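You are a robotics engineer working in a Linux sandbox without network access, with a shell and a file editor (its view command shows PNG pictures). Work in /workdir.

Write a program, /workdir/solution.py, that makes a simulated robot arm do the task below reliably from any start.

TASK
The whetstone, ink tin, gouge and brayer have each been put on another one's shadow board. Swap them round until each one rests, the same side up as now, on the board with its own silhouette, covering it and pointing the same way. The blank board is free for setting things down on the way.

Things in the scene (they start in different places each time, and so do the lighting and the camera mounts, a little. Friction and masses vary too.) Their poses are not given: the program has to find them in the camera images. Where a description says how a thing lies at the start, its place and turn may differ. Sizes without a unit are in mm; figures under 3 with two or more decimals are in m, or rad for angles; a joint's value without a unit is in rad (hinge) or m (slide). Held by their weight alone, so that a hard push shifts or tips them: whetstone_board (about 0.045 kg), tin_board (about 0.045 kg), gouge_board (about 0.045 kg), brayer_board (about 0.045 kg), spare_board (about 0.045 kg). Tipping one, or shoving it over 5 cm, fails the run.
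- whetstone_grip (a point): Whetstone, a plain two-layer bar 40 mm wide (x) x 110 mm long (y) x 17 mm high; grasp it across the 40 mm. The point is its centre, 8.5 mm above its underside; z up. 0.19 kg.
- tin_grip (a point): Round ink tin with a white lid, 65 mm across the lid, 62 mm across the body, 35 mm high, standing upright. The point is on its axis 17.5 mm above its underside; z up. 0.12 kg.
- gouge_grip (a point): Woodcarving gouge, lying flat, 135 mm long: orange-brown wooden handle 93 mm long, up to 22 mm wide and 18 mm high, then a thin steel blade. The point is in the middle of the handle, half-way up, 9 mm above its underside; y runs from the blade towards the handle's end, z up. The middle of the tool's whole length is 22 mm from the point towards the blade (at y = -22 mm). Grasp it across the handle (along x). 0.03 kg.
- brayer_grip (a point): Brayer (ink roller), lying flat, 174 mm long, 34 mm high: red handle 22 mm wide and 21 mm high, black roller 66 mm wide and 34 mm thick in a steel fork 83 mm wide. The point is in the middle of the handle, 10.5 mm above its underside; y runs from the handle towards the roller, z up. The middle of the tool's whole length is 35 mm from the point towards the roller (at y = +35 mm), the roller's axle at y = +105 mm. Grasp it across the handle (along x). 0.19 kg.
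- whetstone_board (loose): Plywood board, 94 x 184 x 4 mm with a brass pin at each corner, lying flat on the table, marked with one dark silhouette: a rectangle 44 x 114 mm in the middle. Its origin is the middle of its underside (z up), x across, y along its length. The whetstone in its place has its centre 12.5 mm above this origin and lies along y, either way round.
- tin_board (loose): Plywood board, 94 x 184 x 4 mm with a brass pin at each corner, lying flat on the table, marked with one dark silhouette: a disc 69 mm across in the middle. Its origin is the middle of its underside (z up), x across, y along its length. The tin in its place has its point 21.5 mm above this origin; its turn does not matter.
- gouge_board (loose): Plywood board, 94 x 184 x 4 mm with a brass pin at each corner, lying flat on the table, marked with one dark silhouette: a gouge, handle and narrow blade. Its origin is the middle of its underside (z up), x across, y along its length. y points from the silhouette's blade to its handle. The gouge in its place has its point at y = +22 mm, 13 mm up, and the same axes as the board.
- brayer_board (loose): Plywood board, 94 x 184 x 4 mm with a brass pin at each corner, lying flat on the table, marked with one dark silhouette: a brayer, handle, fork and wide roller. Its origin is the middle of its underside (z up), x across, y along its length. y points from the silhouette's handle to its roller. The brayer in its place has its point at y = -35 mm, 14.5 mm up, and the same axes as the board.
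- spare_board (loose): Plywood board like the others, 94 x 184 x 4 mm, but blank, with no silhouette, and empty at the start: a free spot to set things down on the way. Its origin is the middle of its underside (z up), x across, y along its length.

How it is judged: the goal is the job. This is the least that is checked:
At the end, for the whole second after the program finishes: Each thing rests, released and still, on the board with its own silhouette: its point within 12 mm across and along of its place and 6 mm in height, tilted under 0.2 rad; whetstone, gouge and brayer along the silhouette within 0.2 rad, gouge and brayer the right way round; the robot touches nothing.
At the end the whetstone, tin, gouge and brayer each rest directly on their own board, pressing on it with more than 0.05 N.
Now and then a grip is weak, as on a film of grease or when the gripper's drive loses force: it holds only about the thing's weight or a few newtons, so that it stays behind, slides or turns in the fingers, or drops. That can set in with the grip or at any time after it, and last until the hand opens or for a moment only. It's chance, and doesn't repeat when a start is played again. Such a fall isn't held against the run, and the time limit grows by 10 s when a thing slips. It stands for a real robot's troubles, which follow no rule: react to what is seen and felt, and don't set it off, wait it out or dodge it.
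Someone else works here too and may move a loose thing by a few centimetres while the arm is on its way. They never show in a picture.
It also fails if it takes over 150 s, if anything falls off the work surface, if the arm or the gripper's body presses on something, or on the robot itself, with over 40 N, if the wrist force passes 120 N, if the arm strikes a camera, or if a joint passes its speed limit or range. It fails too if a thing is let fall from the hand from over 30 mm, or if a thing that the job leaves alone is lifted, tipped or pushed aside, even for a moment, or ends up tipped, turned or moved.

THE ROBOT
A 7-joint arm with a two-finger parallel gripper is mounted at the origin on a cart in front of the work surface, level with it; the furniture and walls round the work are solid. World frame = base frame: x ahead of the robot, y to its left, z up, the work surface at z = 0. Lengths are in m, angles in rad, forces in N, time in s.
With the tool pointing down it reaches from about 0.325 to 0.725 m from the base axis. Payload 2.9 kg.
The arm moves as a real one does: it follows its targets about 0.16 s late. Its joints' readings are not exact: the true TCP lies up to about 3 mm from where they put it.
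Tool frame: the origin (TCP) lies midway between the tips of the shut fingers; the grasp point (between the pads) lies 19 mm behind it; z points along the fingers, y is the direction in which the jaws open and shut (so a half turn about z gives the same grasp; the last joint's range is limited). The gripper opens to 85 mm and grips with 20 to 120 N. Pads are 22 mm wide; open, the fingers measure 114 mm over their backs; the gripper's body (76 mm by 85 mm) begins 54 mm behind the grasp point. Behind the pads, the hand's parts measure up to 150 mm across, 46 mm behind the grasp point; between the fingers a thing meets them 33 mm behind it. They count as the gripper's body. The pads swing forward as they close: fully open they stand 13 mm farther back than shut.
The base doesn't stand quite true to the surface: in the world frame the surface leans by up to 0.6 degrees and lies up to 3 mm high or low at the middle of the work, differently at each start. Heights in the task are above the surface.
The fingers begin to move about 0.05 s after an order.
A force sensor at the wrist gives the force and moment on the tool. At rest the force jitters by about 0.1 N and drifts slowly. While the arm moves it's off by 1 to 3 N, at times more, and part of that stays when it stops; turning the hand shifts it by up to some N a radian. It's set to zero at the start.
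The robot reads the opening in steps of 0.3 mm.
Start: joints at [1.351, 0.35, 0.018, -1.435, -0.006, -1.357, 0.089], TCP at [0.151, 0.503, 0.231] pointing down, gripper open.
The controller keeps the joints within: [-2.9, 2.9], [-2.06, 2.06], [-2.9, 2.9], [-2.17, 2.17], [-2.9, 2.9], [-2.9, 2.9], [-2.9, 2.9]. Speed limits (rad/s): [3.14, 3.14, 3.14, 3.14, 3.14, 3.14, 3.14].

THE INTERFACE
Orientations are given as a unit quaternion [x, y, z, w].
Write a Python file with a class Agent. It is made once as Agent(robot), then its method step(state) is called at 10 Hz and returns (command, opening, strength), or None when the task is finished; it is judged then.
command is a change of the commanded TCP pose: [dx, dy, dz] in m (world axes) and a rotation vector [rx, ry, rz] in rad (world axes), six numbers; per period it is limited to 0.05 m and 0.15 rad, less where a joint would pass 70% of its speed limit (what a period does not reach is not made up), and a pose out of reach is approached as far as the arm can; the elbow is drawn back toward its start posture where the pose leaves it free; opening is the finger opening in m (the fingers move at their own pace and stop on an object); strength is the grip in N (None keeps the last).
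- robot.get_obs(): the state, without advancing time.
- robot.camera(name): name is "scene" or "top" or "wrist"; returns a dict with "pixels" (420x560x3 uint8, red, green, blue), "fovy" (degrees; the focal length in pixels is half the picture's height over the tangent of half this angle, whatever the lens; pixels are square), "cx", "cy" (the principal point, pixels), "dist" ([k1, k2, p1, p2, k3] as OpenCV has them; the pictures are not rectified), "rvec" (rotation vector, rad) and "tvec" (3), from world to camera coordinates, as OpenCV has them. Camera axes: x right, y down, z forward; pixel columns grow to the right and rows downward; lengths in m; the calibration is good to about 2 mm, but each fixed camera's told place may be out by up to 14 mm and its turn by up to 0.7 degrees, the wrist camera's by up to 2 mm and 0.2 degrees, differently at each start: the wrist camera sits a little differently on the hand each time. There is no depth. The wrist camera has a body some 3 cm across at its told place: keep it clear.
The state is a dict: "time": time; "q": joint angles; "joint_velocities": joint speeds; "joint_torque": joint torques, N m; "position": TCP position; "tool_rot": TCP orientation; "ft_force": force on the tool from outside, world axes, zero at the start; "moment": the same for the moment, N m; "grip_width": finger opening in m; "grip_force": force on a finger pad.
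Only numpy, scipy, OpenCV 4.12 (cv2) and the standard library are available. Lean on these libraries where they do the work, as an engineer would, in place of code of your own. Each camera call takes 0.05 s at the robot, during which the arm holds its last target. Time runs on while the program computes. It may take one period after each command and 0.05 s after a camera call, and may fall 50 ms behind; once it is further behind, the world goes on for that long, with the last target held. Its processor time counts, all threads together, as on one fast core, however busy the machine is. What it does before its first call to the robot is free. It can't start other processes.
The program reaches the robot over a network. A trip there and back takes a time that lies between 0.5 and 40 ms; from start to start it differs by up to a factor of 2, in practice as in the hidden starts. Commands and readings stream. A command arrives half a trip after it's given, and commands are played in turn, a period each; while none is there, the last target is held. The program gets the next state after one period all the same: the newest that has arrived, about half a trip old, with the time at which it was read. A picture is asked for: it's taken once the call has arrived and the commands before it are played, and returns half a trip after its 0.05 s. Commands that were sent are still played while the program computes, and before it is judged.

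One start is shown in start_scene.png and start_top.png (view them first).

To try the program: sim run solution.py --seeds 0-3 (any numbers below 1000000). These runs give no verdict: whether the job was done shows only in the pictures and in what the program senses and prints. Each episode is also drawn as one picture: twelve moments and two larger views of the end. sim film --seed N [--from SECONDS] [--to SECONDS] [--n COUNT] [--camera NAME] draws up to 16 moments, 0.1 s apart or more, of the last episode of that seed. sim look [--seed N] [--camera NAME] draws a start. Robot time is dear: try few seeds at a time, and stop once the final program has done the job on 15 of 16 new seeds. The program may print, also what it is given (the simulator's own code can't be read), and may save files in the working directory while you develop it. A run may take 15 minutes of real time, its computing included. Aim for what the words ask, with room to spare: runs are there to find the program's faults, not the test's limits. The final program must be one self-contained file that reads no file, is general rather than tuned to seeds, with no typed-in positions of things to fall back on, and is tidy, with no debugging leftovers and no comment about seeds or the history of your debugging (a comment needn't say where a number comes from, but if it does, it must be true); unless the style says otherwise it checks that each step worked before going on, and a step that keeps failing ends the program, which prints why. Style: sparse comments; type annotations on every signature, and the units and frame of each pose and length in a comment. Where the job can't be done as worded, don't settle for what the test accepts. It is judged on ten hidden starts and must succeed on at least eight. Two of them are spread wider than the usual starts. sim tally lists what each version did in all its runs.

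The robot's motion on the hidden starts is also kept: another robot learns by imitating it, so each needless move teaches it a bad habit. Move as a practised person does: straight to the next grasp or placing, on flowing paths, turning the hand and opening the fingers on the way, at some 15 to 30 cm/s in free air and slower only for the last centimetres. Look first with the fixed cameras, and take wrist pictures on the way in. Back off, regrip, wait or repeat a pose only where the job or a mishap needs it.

View /workdir/start_scene.png

View /workdir/start_top.png

```bash
cd /workdir; ls -la; sim --help; sim run --help; sim look --help; sim film --help; python3 --version; nproc
```

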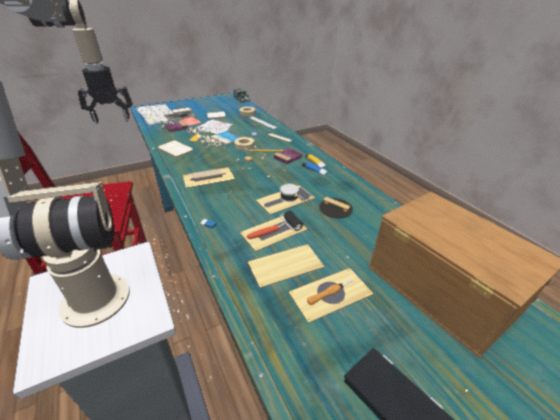

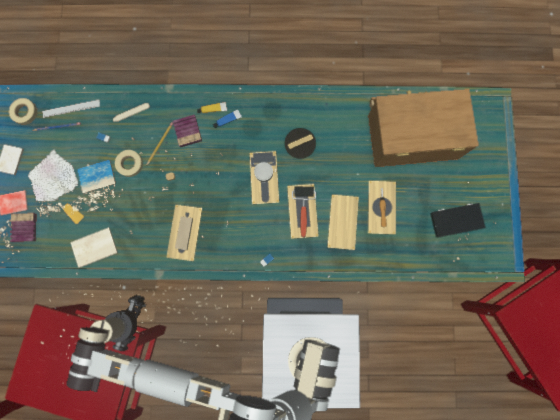

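```text
total 696
drwxr-xr-x  3 agent agent   4096 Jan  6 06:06 .
drwxr-xr-x 23 root  root    4096 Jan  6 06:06 ..
drwxr-xr-x  2 agent agent   4096 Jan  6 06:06 pics
-rw-r--r--  1 agent agent 360184 Jan  1  1970 start_scene.png
-rw-r--r--  1 agent agent 337582 Jan  1  1970 start_top.png
usage: sim [-h] {run,look,film,tally} ...

positional arguments:
  {run,look,film,tally}

options:
  -h, --help            show this help message and exit
usage: sim run [-h] [--seeds SEEDS] [--film] program

positional arguments:
  program

options:
  -h, --help     show this help message and exit
  --seeds SEEDS
  --film
usage: sim look [-h] [--seed SEED] [--camera CAMERA]

options:
  -h, --help       show this help message and exit
  --seed SEED
  --camera CAMERA
usage: sim film [-h] [--seed SEED] [--from START] [--to STOP] [--n N]
                [--camera CAMERA]

options:
  -h, --help       show this help message and exit
  --seed SEED
  --from START
  --to STOP
  --n N
  --camera CAMERA
Python 3.13.15
4
```

```bash
cd /workdir; for s in 0 1 2 3 4 5; do sim look --seed $s --camera top; done; sim look --seed 0 --camera wrist; sim look --seed 1; ls -la pics; sim tally; python3 -c "import cv2, scipy, numpy; print(cv2.__version__, scipy.__version__, numpy.__version__)"; pip list 2>/dev/null
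```

```text
picture: /workdir/pics/look_1.png
picture: /workdir/pics/look_2.png
picture: /workdir/pics/look_3.png
picture: /workdir/pics/look_4.png
picture: /workdir/pics/look_5.png
picture: /workdir/pics/look_6.png
picture: /workdir/pics/look_7.png
picture: /workdir/pics/look_8.png
total 2692
drwxr-xr-x 2 agent agent   4096 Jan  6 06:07 .
drwxr-xr-x 3 agent agent   4096 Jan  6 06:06 ..
-rw-r--r-- 1 agent agent 342445 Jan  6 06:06 look_1.png
-rw-r--r-- 1 agent agent 343566 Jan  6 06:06 look_2.png
-rw-r--r-- 1 agent agent 346601 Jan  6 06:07 look_3.png
-rw-r--r-- 1 agent agent 343835 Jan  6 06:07 look_4.png
-rw-r--r-- 1 agent agent 343652 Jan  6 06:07 look_5.png
-rw-r--r-- 1 agent agent 345622 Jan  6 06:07 look_6.png
-rw-r--r-- 1 agent agent 304802 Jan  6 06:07 look_7.png
-rw-r--r-- 1 agent agent 366567 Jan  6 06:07 look_8.png
no runs yet
4.12.0 1.16.1 2.3.5
```

```bash
cd /workdir; python3 -c "
import cv2,numpy as np
im=[cv2.imread(f'pics/look_{i}.png') for i in range(1,9)]
print([i.shape for i in im])
cv2.imwrite('m.png',np.vstack([np.hstack(im[0:3]),np.hstack(im[3:6]),np.hstack(im[6:8]+[im[0]*0])]))
"
```

View /workdir/m.png

```text
[(420, 560, 3), (420, 560, 3), (420, 560, 3), (420, 560, 3), (420, 560, 3), (420, 560, 3), (420, 560, 3), (420, 560, 3)]
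```

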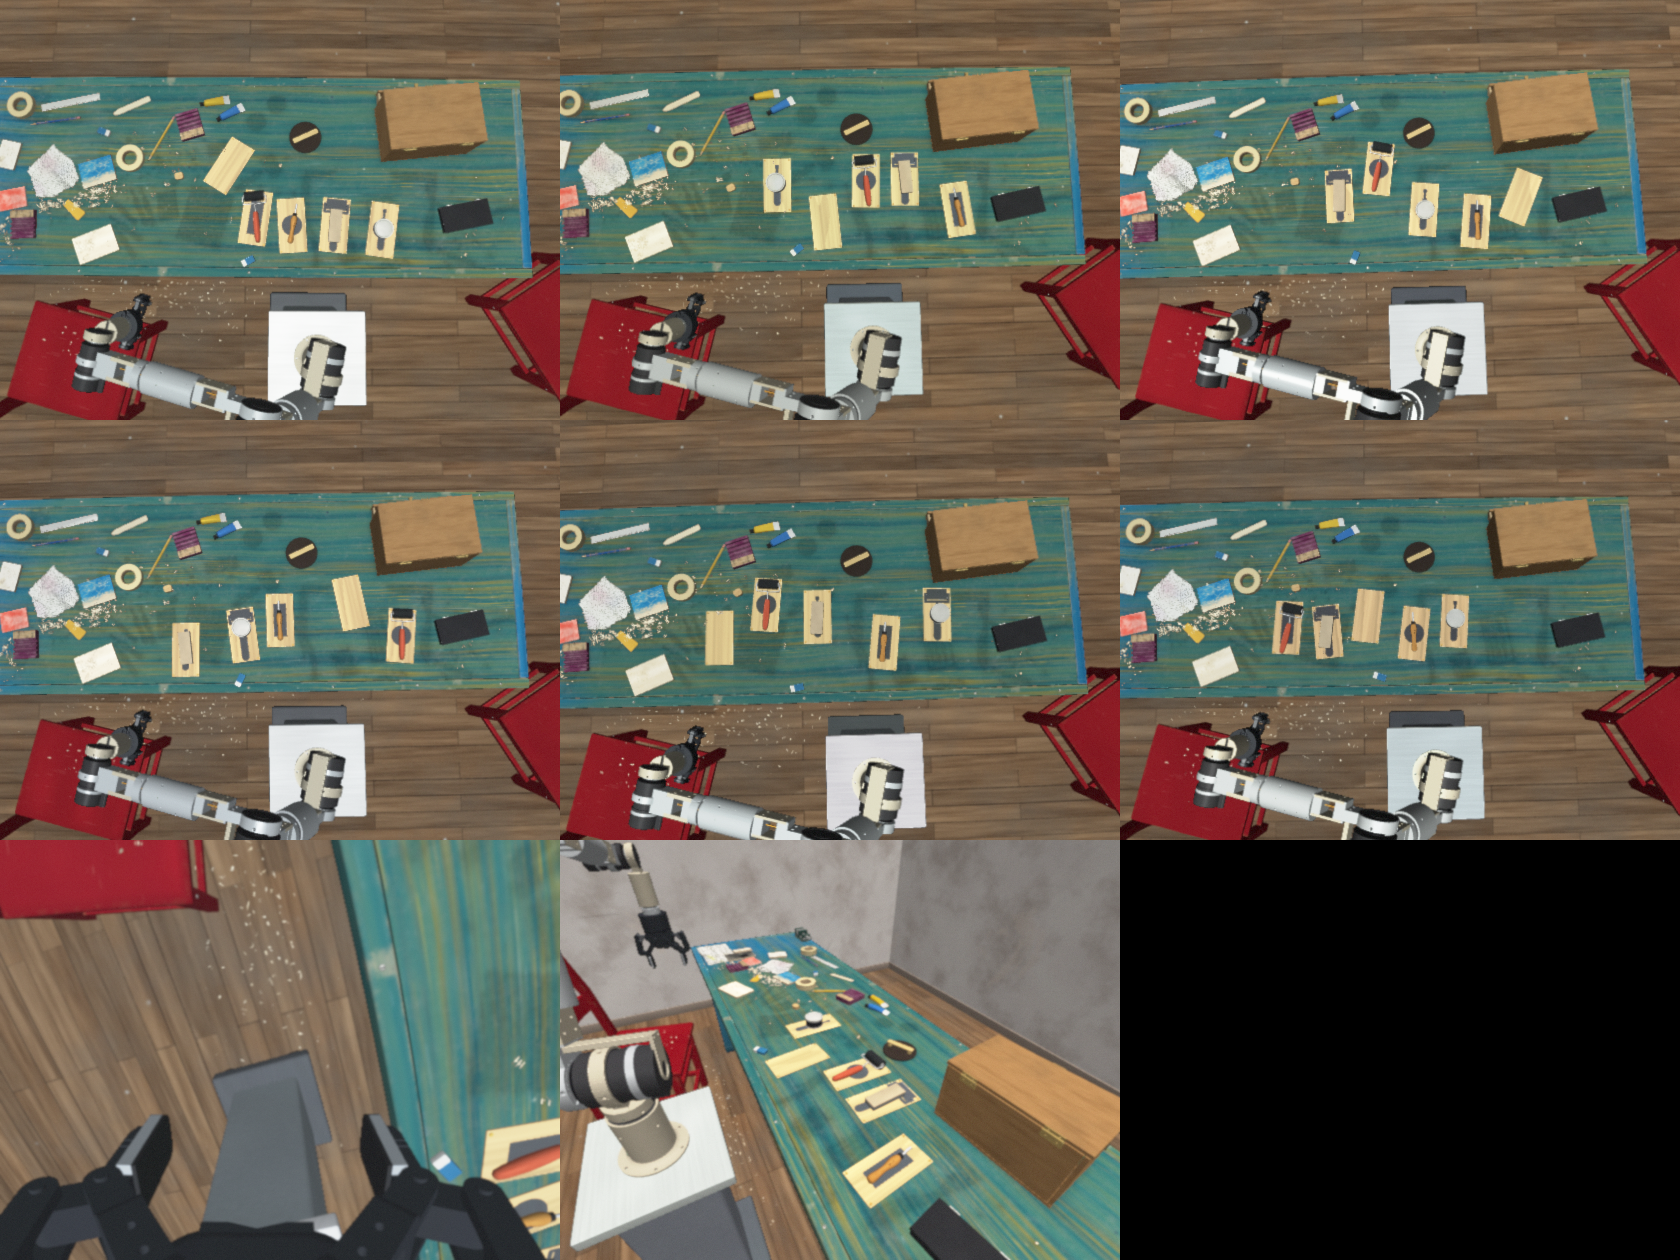

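```bash
cd /workdir; mkdir -p data dev; python3 -c "
import cv2,numpy as np
im=[cv2.imread(f'pics/look_{i}.png')[125:275,130:440] for i in range(1,7)]
im=[cv2.resize(i,None,fx=3,fy=3,interpolation=cv2.INTER_CUBIC) for i in im]
cv2.imwrite('m.png',np.vstack([np.hstack(im[0:2]),np.hstack(im[2:4]),np.hstack(im[4:6])]))
"
cat > dev/probe0.py <<'E'
import numpy as np, pickle, time
from scipy.spatial.transform import Rotation as R
class Agent:
    def __init__(s, robot):
        s.r=robot
    def step(s, st):
        np.set_printoptions(precision=4,suppress=True)
        print(st)
        d={}
        for n in ('top','scene','wrist'):
            c=s.r.camera(n); d[n]=c
            Rm=R.from_rotvec(np.ravel(c['rvec'])).as_matrix(); p=-Rm.T@np.ravel(c['tvec'])
            print(n,{k:v for k,v in c.items() if k!='pixels'},p,Rm.T)
        T=R.from_quat(st['tool_rot']).as_matrix()
        print('tool',T,'cam in tool',T.T@(p-st['position']),T.T@Rm.T)
        print(s.r.get_obs()['time'])
        pickle.dump(d,open('/workdir/data/p0_%d.pkl'%(time.time()*1000%1e9),'wb'))
        return None
E
sim run dev/probe0.py --seeds 0-1; ls data
```

View /workdir/m.png

```text
seed 0: ran (1.46 s)
  peaks (forces smoothed over 0.04 s; joint_speed as a share of its limit): {'wrist_N': 0.82, 'joint_speed': 0.01}
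  printed:
    {'time': 0.0, 'q': array([ 1.3486,  0.3548,  0.0223, -1.4415, -0.0058, -1.3563,  0.0905]), 'joint_velocities': array([-0.0013, -0.0015, -0.0014,  0.0012, -0.0003,  0.001 ,  0.0002]), 'joint_torque': array([ -0.3802, -23.3211,  -1.5216,  12.3159,  -2.2783,  -0.0794,
             0.015 ]), 'position': array([0.1491, 0.5012, 0.2258]), 'tool_rot': array([ 0.802 ,  0.5973, -0.0048,  0.0029]), 'ft_force': array([0., 0., 0.]), 'moment': array([-0.0035, -0.0023, -0.0052]), 'grip_force': 0.0, 'grip_width': 0.085536}
    top {'fovy': 49.0850431510276, 'cx': 288.4006375300704, 'cy': 200.35896549293474, 'dist': array([-0.0394,  0.    ,  0.    ,  0.    ,  0.    ]), 'rvec': array([ 2.1479, -2.1551,  0.1371]), 'tvec': array([0.0969, 0.5204, 1.5026])} [0.3193 0.0891 1.5582] [[-0.003  -0.9914  0.131 ]
     [-1.      0.0036  0.0039]
     [-0.0044 -0.131  -0.9914]]
    scene {'fovy': 68.16594317493856, 'cx': 274.2256521476599, 'cy': 210.30645293914785, 'dist': array([0.0001, 0.    , 0.    , 0.    , 0.    ]), 'rvec': array([ 2.1487, -0.5427,  0.227 ]), 'tvec': array([-0.4026,  0.2234,  0.7626])} [ 0.156  -0.6218  0.6186] [[ 0.8877 -0.2977  0.3512]
     [-0.4591 -0.5151  0.7238]
     [-0.0346 -0.8038 -0.594 ]]
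    wrist {'fovy': 64.2048097690436, 'cx': 279.93007294129126, 'cy': 205.90458188122082, 'dist': array([-0.078,  0.   ,  0.   ,  0.   ,  0.   ]), 'rvec': array([-2.7723,  0.4042,  0.071 ]), 'tvec': array([-0.0074,  0.4492,  0.5504])} [0.181  0.5806 0.3674] [[ 0.9583 -0.2688 -0.0966]
     [-0.2856 -0.9026 -0.3219]
     [-0.0007  0.3361 -0.9418]]
    tool [[ 0.2863  0.9581 -0.0042]
     [ 0.9581 -0.2864 -0.0103]
     [-0.0111 -0.0011 -0.9999]] cam in tool [ 0.0837  0.0077 -0.1425] [[ 0.0008 -0.9455 -0.3257]
     [ 1.      0.0006  0.0006]
     [-0.0004 -0.3257  0.9455]]
    0.1583
seed 1: ran (1.46 s)
  peaks (forces smoothed over 0.04 s; joint_speed as a share of its limit): {'wrist_N': 0.19, 'joint_speed': 0.0}
  printed:
    {'time': 0.0, 'q': array([ 1.3551,  0.3498,  0.0223, -1.4413, -0.0011, -1.3562,  0.0906]), 'joint_velocities': array([-0.003 , -0.0012,  0.    ,  0.0006,  0.    ,  0.0007,  0.0003]), 'joint_torque': array([ -0.596 , -34.9026,  -1.5869,  12.2979,  -1.1286,   0.0301,
             0.0147]), 'position': array([0.1444, 0.5025, 0.2283]), 'tool_rot': array([ 0.8004,  0.5995, -0.0043, -0.0005]), 'ft_force': array([0., 0., 0.]), 'moment': array([ 0.0052, -0.0118,  0.0035]), 'grip_force': 0.0, 'grip_width': 0.085536}
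    top {'fovy': 49.0850431510276, 'cx': 288.4006375300704, 'cy': 200.35896549293474, 'dist': array([-0.0394,  0.    ,  0.    ,  0.    ,  0.    ]), 'rvec': array([ 2.1478, -2.189 ,  0.111 ]), 'tvec': array([0.0993, 0.4767, 1.505 ])} [0.3217 0.091  1.5461] [[-0.0189 -0.9946  0.1025]
     [-0.9998  0.019  -0.0005]
     [-0.0014 -0.1025 -0.9947]]
    scene {'fovy': 68.16594317493856, 'cx': 274.2256521476599, 'cy': 210.30645293914785, 'dist': array([0.0001, 0.    , 0.    , 0.    , 0.    ]), 'rvec': array([ 2.1607, -0.5305,  0.2523]), 'tvec': array([-0.4284,  0.2297,  0.7312])} [ 0.1807 -0.5972  0.6177] [[ 0.8885 -0.2818  0.3621]
     [-0.4587 -0.5287  0.7142]
     [-0.0098 -0.8006 -0.5991]]
    wrist {'fovy': 64.2048097690436, 'cx': 279.93007294129126, 'cy': 205.90458188122082, 'dist': array([-0.078,  0.   ,  0.   ,  0.   ,  0.   ]), 'rvec': array([-2.7787,  0.3964,  0.0757]), 'tvec': array([-0.0042,  0.4502,  0.5507])} [0.1764 0.5812 0.3702] [[ 0.9598 -0.2629 -0.0981]
     [-0.2806 -0.9061 -0.3168]
     [-0.0056  0.3316 -0.9434]]
    tool [[ 0.2812  0.9596 -0.0075]
     [ 0.9596 -0.2812 -0.0043]
     [-0.0062 -0.006  -1.    ]] cam in tool [ 0.0837  0.0077 -0.1425] [[ 0.0007 -0.9455 -0.3257]
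     [ 1.      0.0005  0.0006]
     [-0.0004 -0.3257  0.9455]]
    0.1583
2 run
p0_215676625.pkl
p0_215676938.pkl
```

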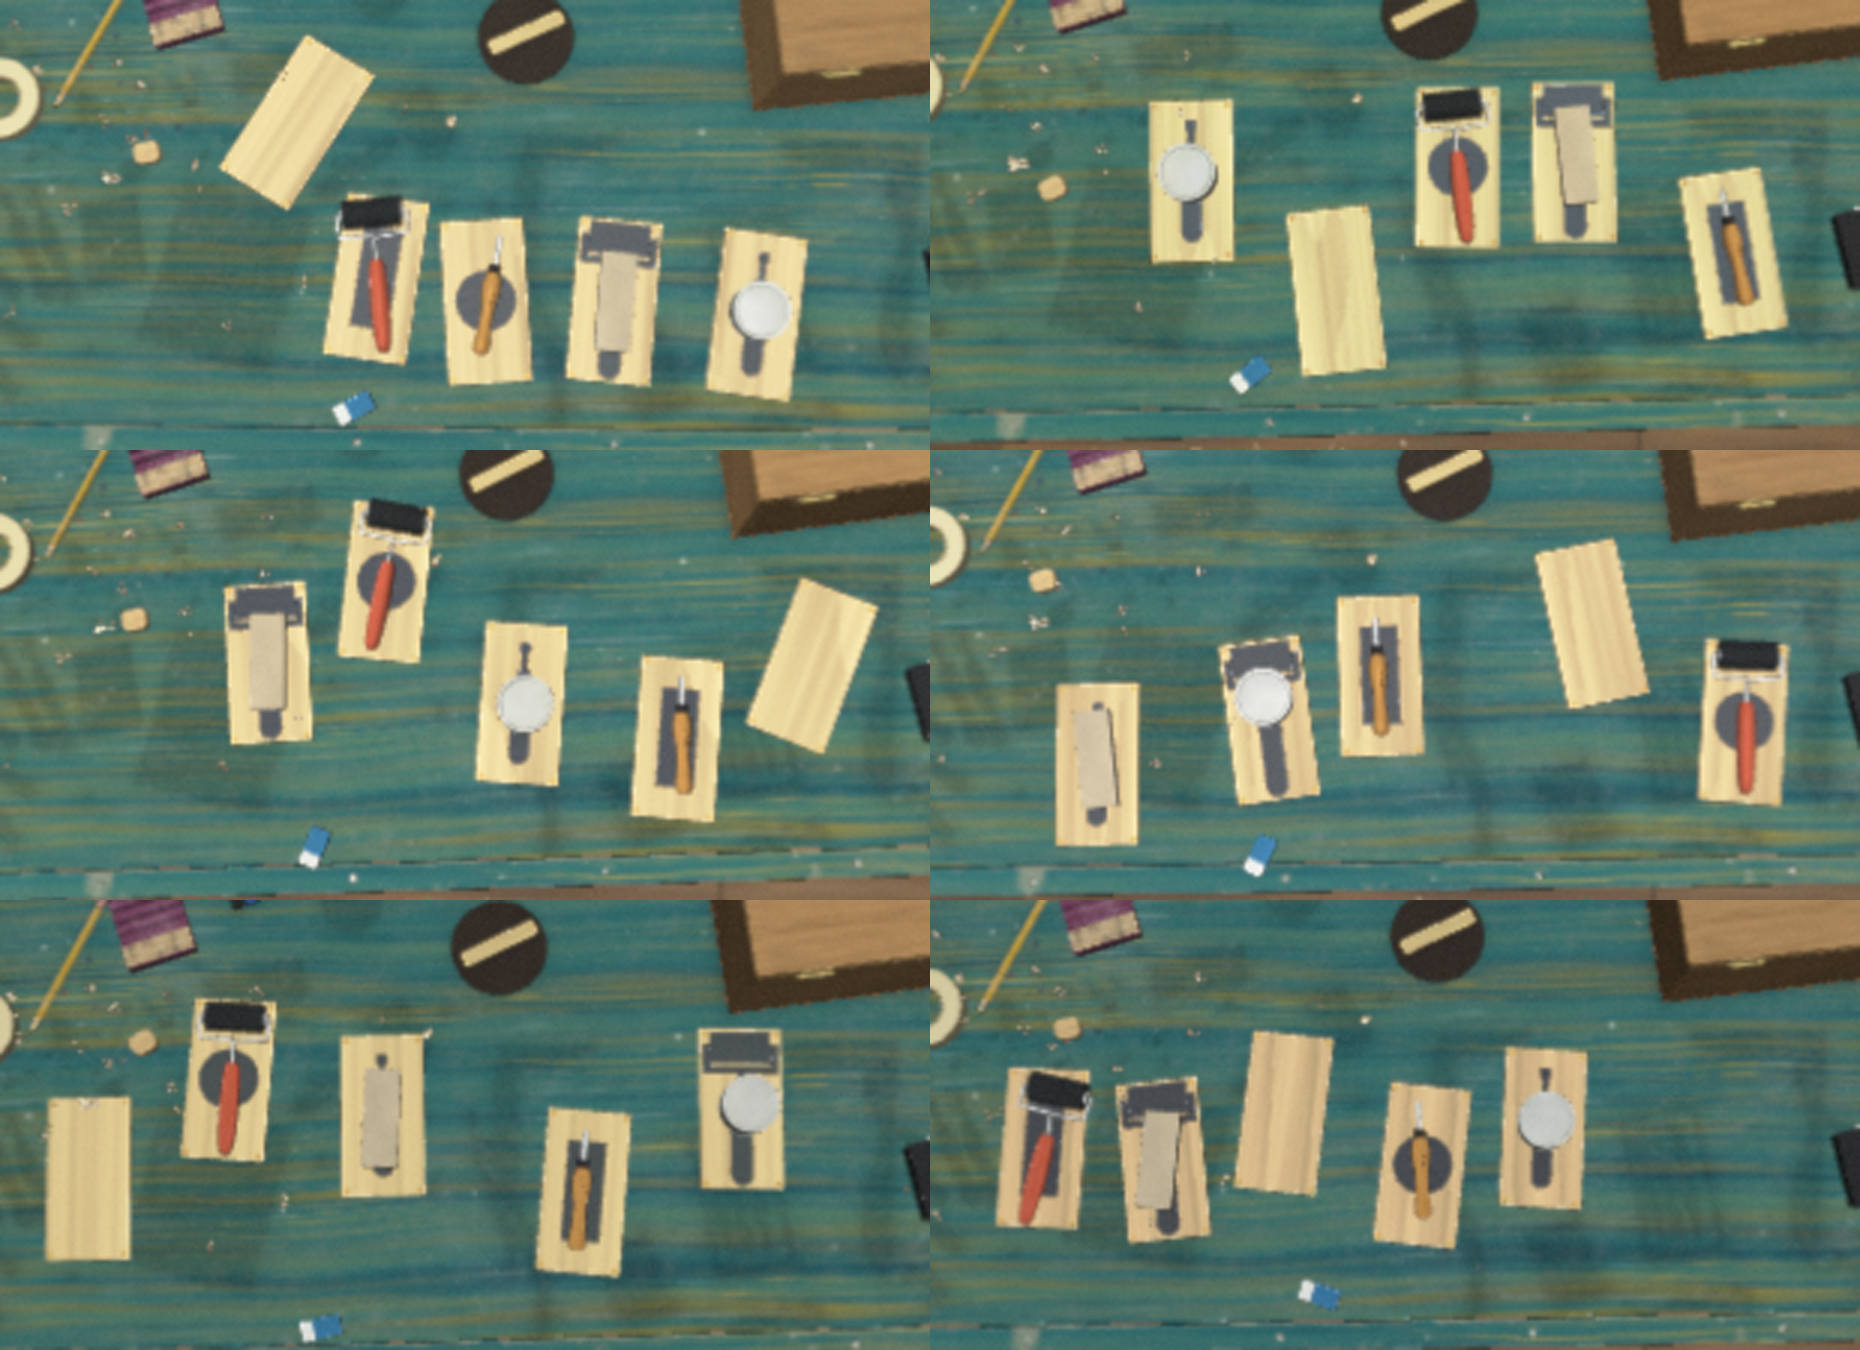

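```bash
cd /workdir; mkdir -p looks; for s in $(seq 0 47); do p=$(sim look --seed $s --camera top | awk '{print $2}'); mv $p looks/top_$s.png; done; python3 -c "
import cv2,numpy as np
im=[cv2.imread(f'looks/top_{i}.png')[105:295,130:470] for i in range(6,48)]
cv2.imwrite('m.png',np.vstack([np.hstack(im[i:i+6]) for i in range(0,42,6)]))
"; sim tally
```

View /workdir/m.png

```text
version 1, dev/probe0.py: 2 runs, on seeds 0-1; peak wrist force 1 N, highest fall 0 mm, largest shift of a thing to be left alone 0 mm
The program as it stands hasn't run.
```

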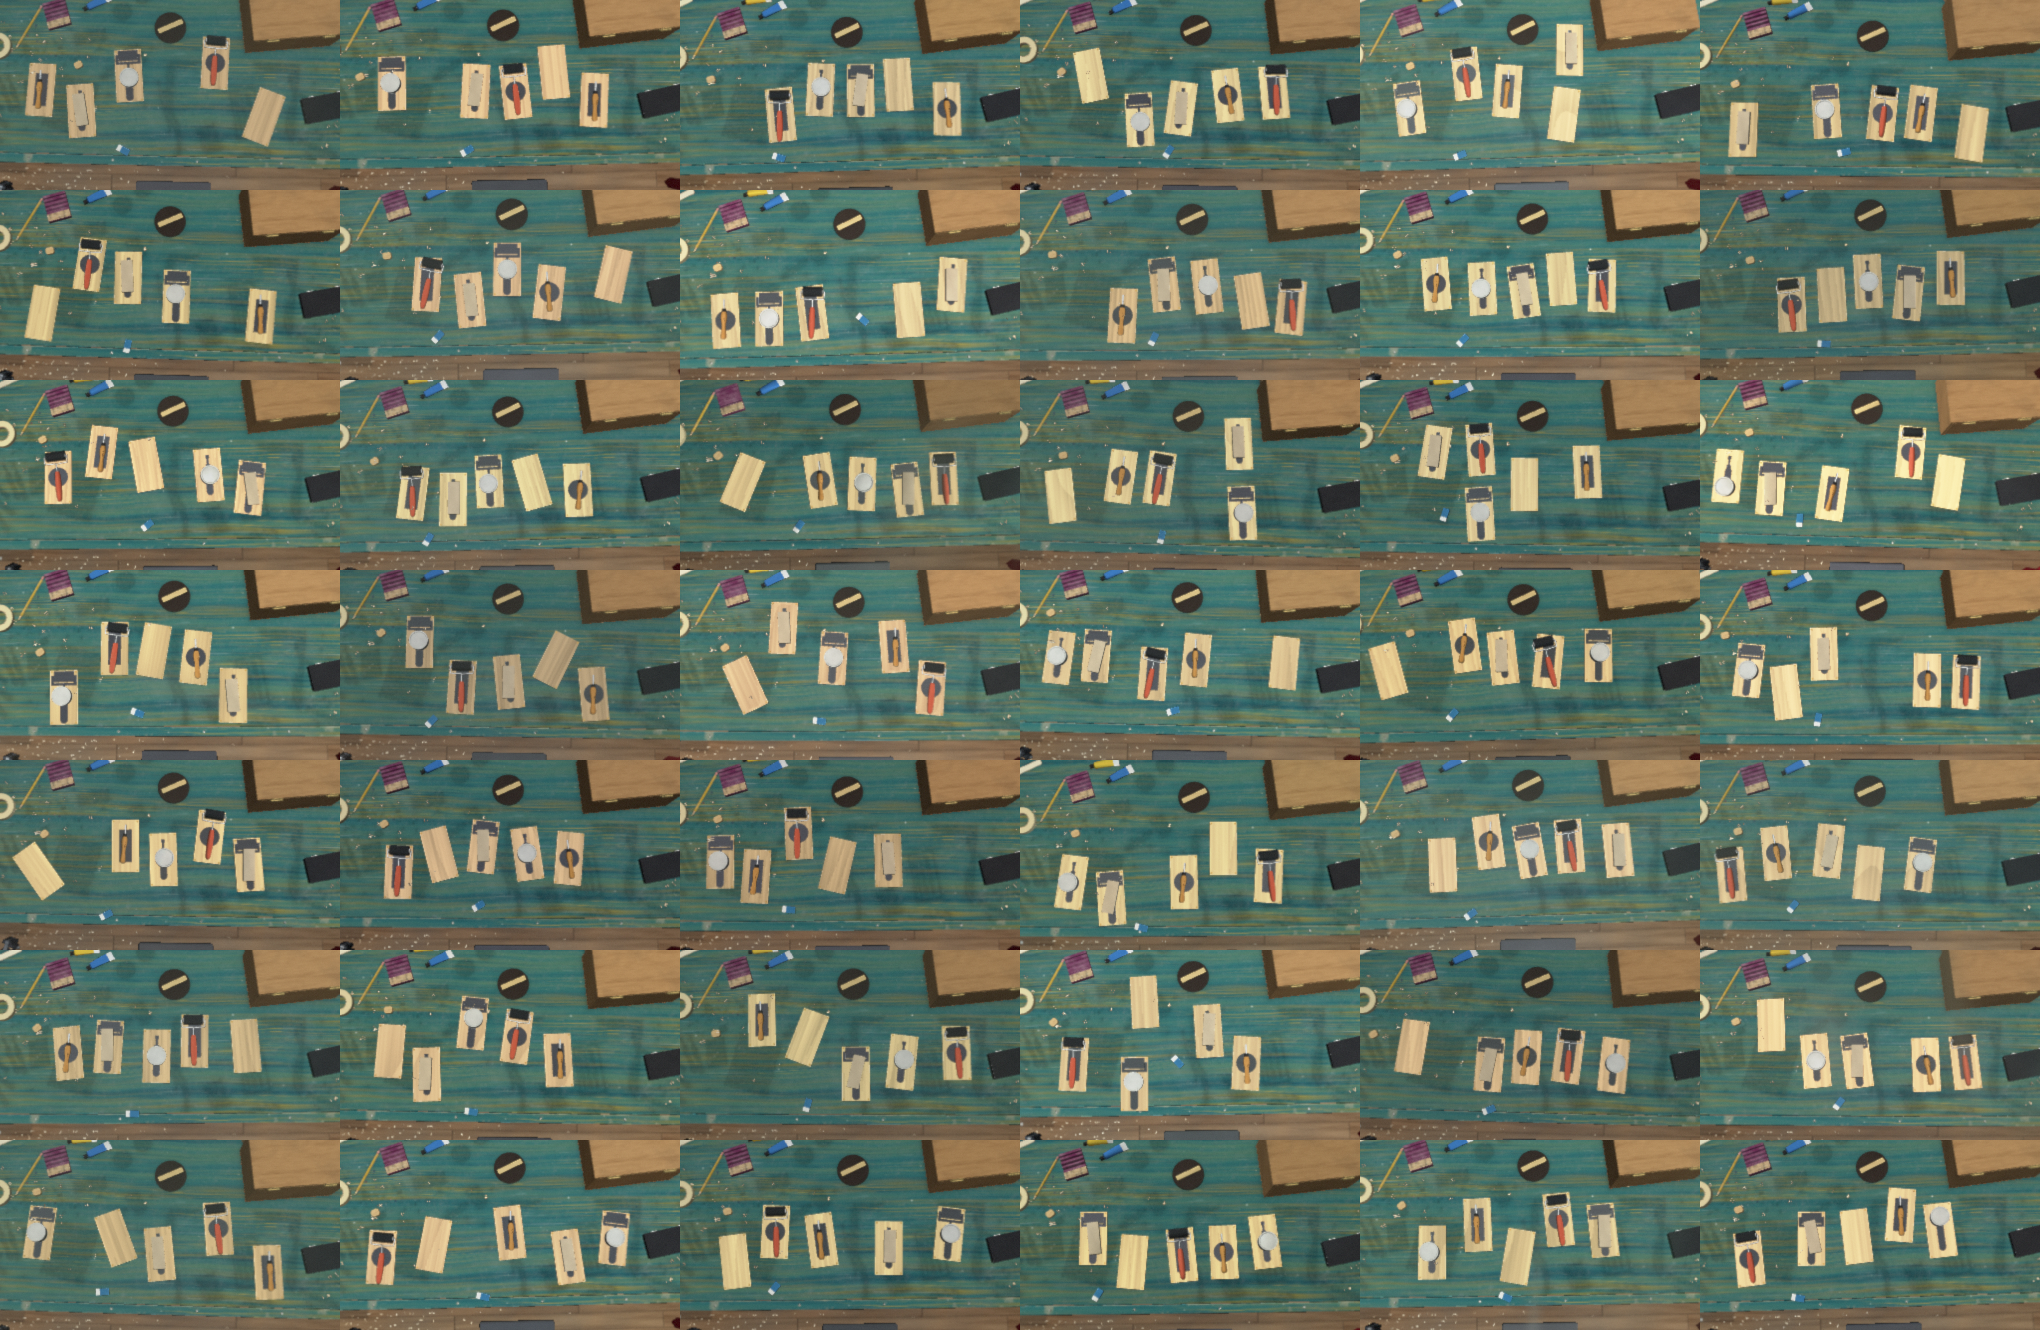

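```bash
cd /workdir; cat > dev/util.py <<'E'
import cv2, numpy as np
def K(c):
    f=210/np.tan(np.radians(c['fovy'])/2); return np.array([[f,0,c['cx']],[0,f,c['cy']],[0,0,1.]])
def proj(c,P):
    return cv2.projectPoints(np.asarray(P,float).reshape(-1,3),np.asarray(c['rvec'],float),np.asarray(c['tvec'],float),K(c),np.asarray(c['dist'],float))[0].reshape(-1,2)
def rect(c,x0,x1,y0,y1,z,res):
    xs=np.arange(x1,x0,-res); ys=np.arange(y1,y0,-res)
    X,Y=np.meshgrid(xs,ys,indexing='ij')
    uv=proj(c,np.stack([X,Y,X*0+z],-1)).reshape(*X.shape,2).astype(np.float32)
    return cv2.remap(c['pixels'],uv[...,0],uv[...,1],cv2.INTER_CUBIC)
E
python3 -c "
import sys;sys.path.insert(0,'dev')
from util import *
import pickle,glob
o=[]
for f in sorted(glob.glob('data/p0*')):
    d=pickle.load(open(f,'rb'))
    o.append(np.hstack([rect(d[n],.2,.8,-.5,.5,.004,.001)[...,::-1] for n in ('top','scene')]))
cv2.imwrite('m.png',np.vstack(o))
"
```

View /workdir/m.png

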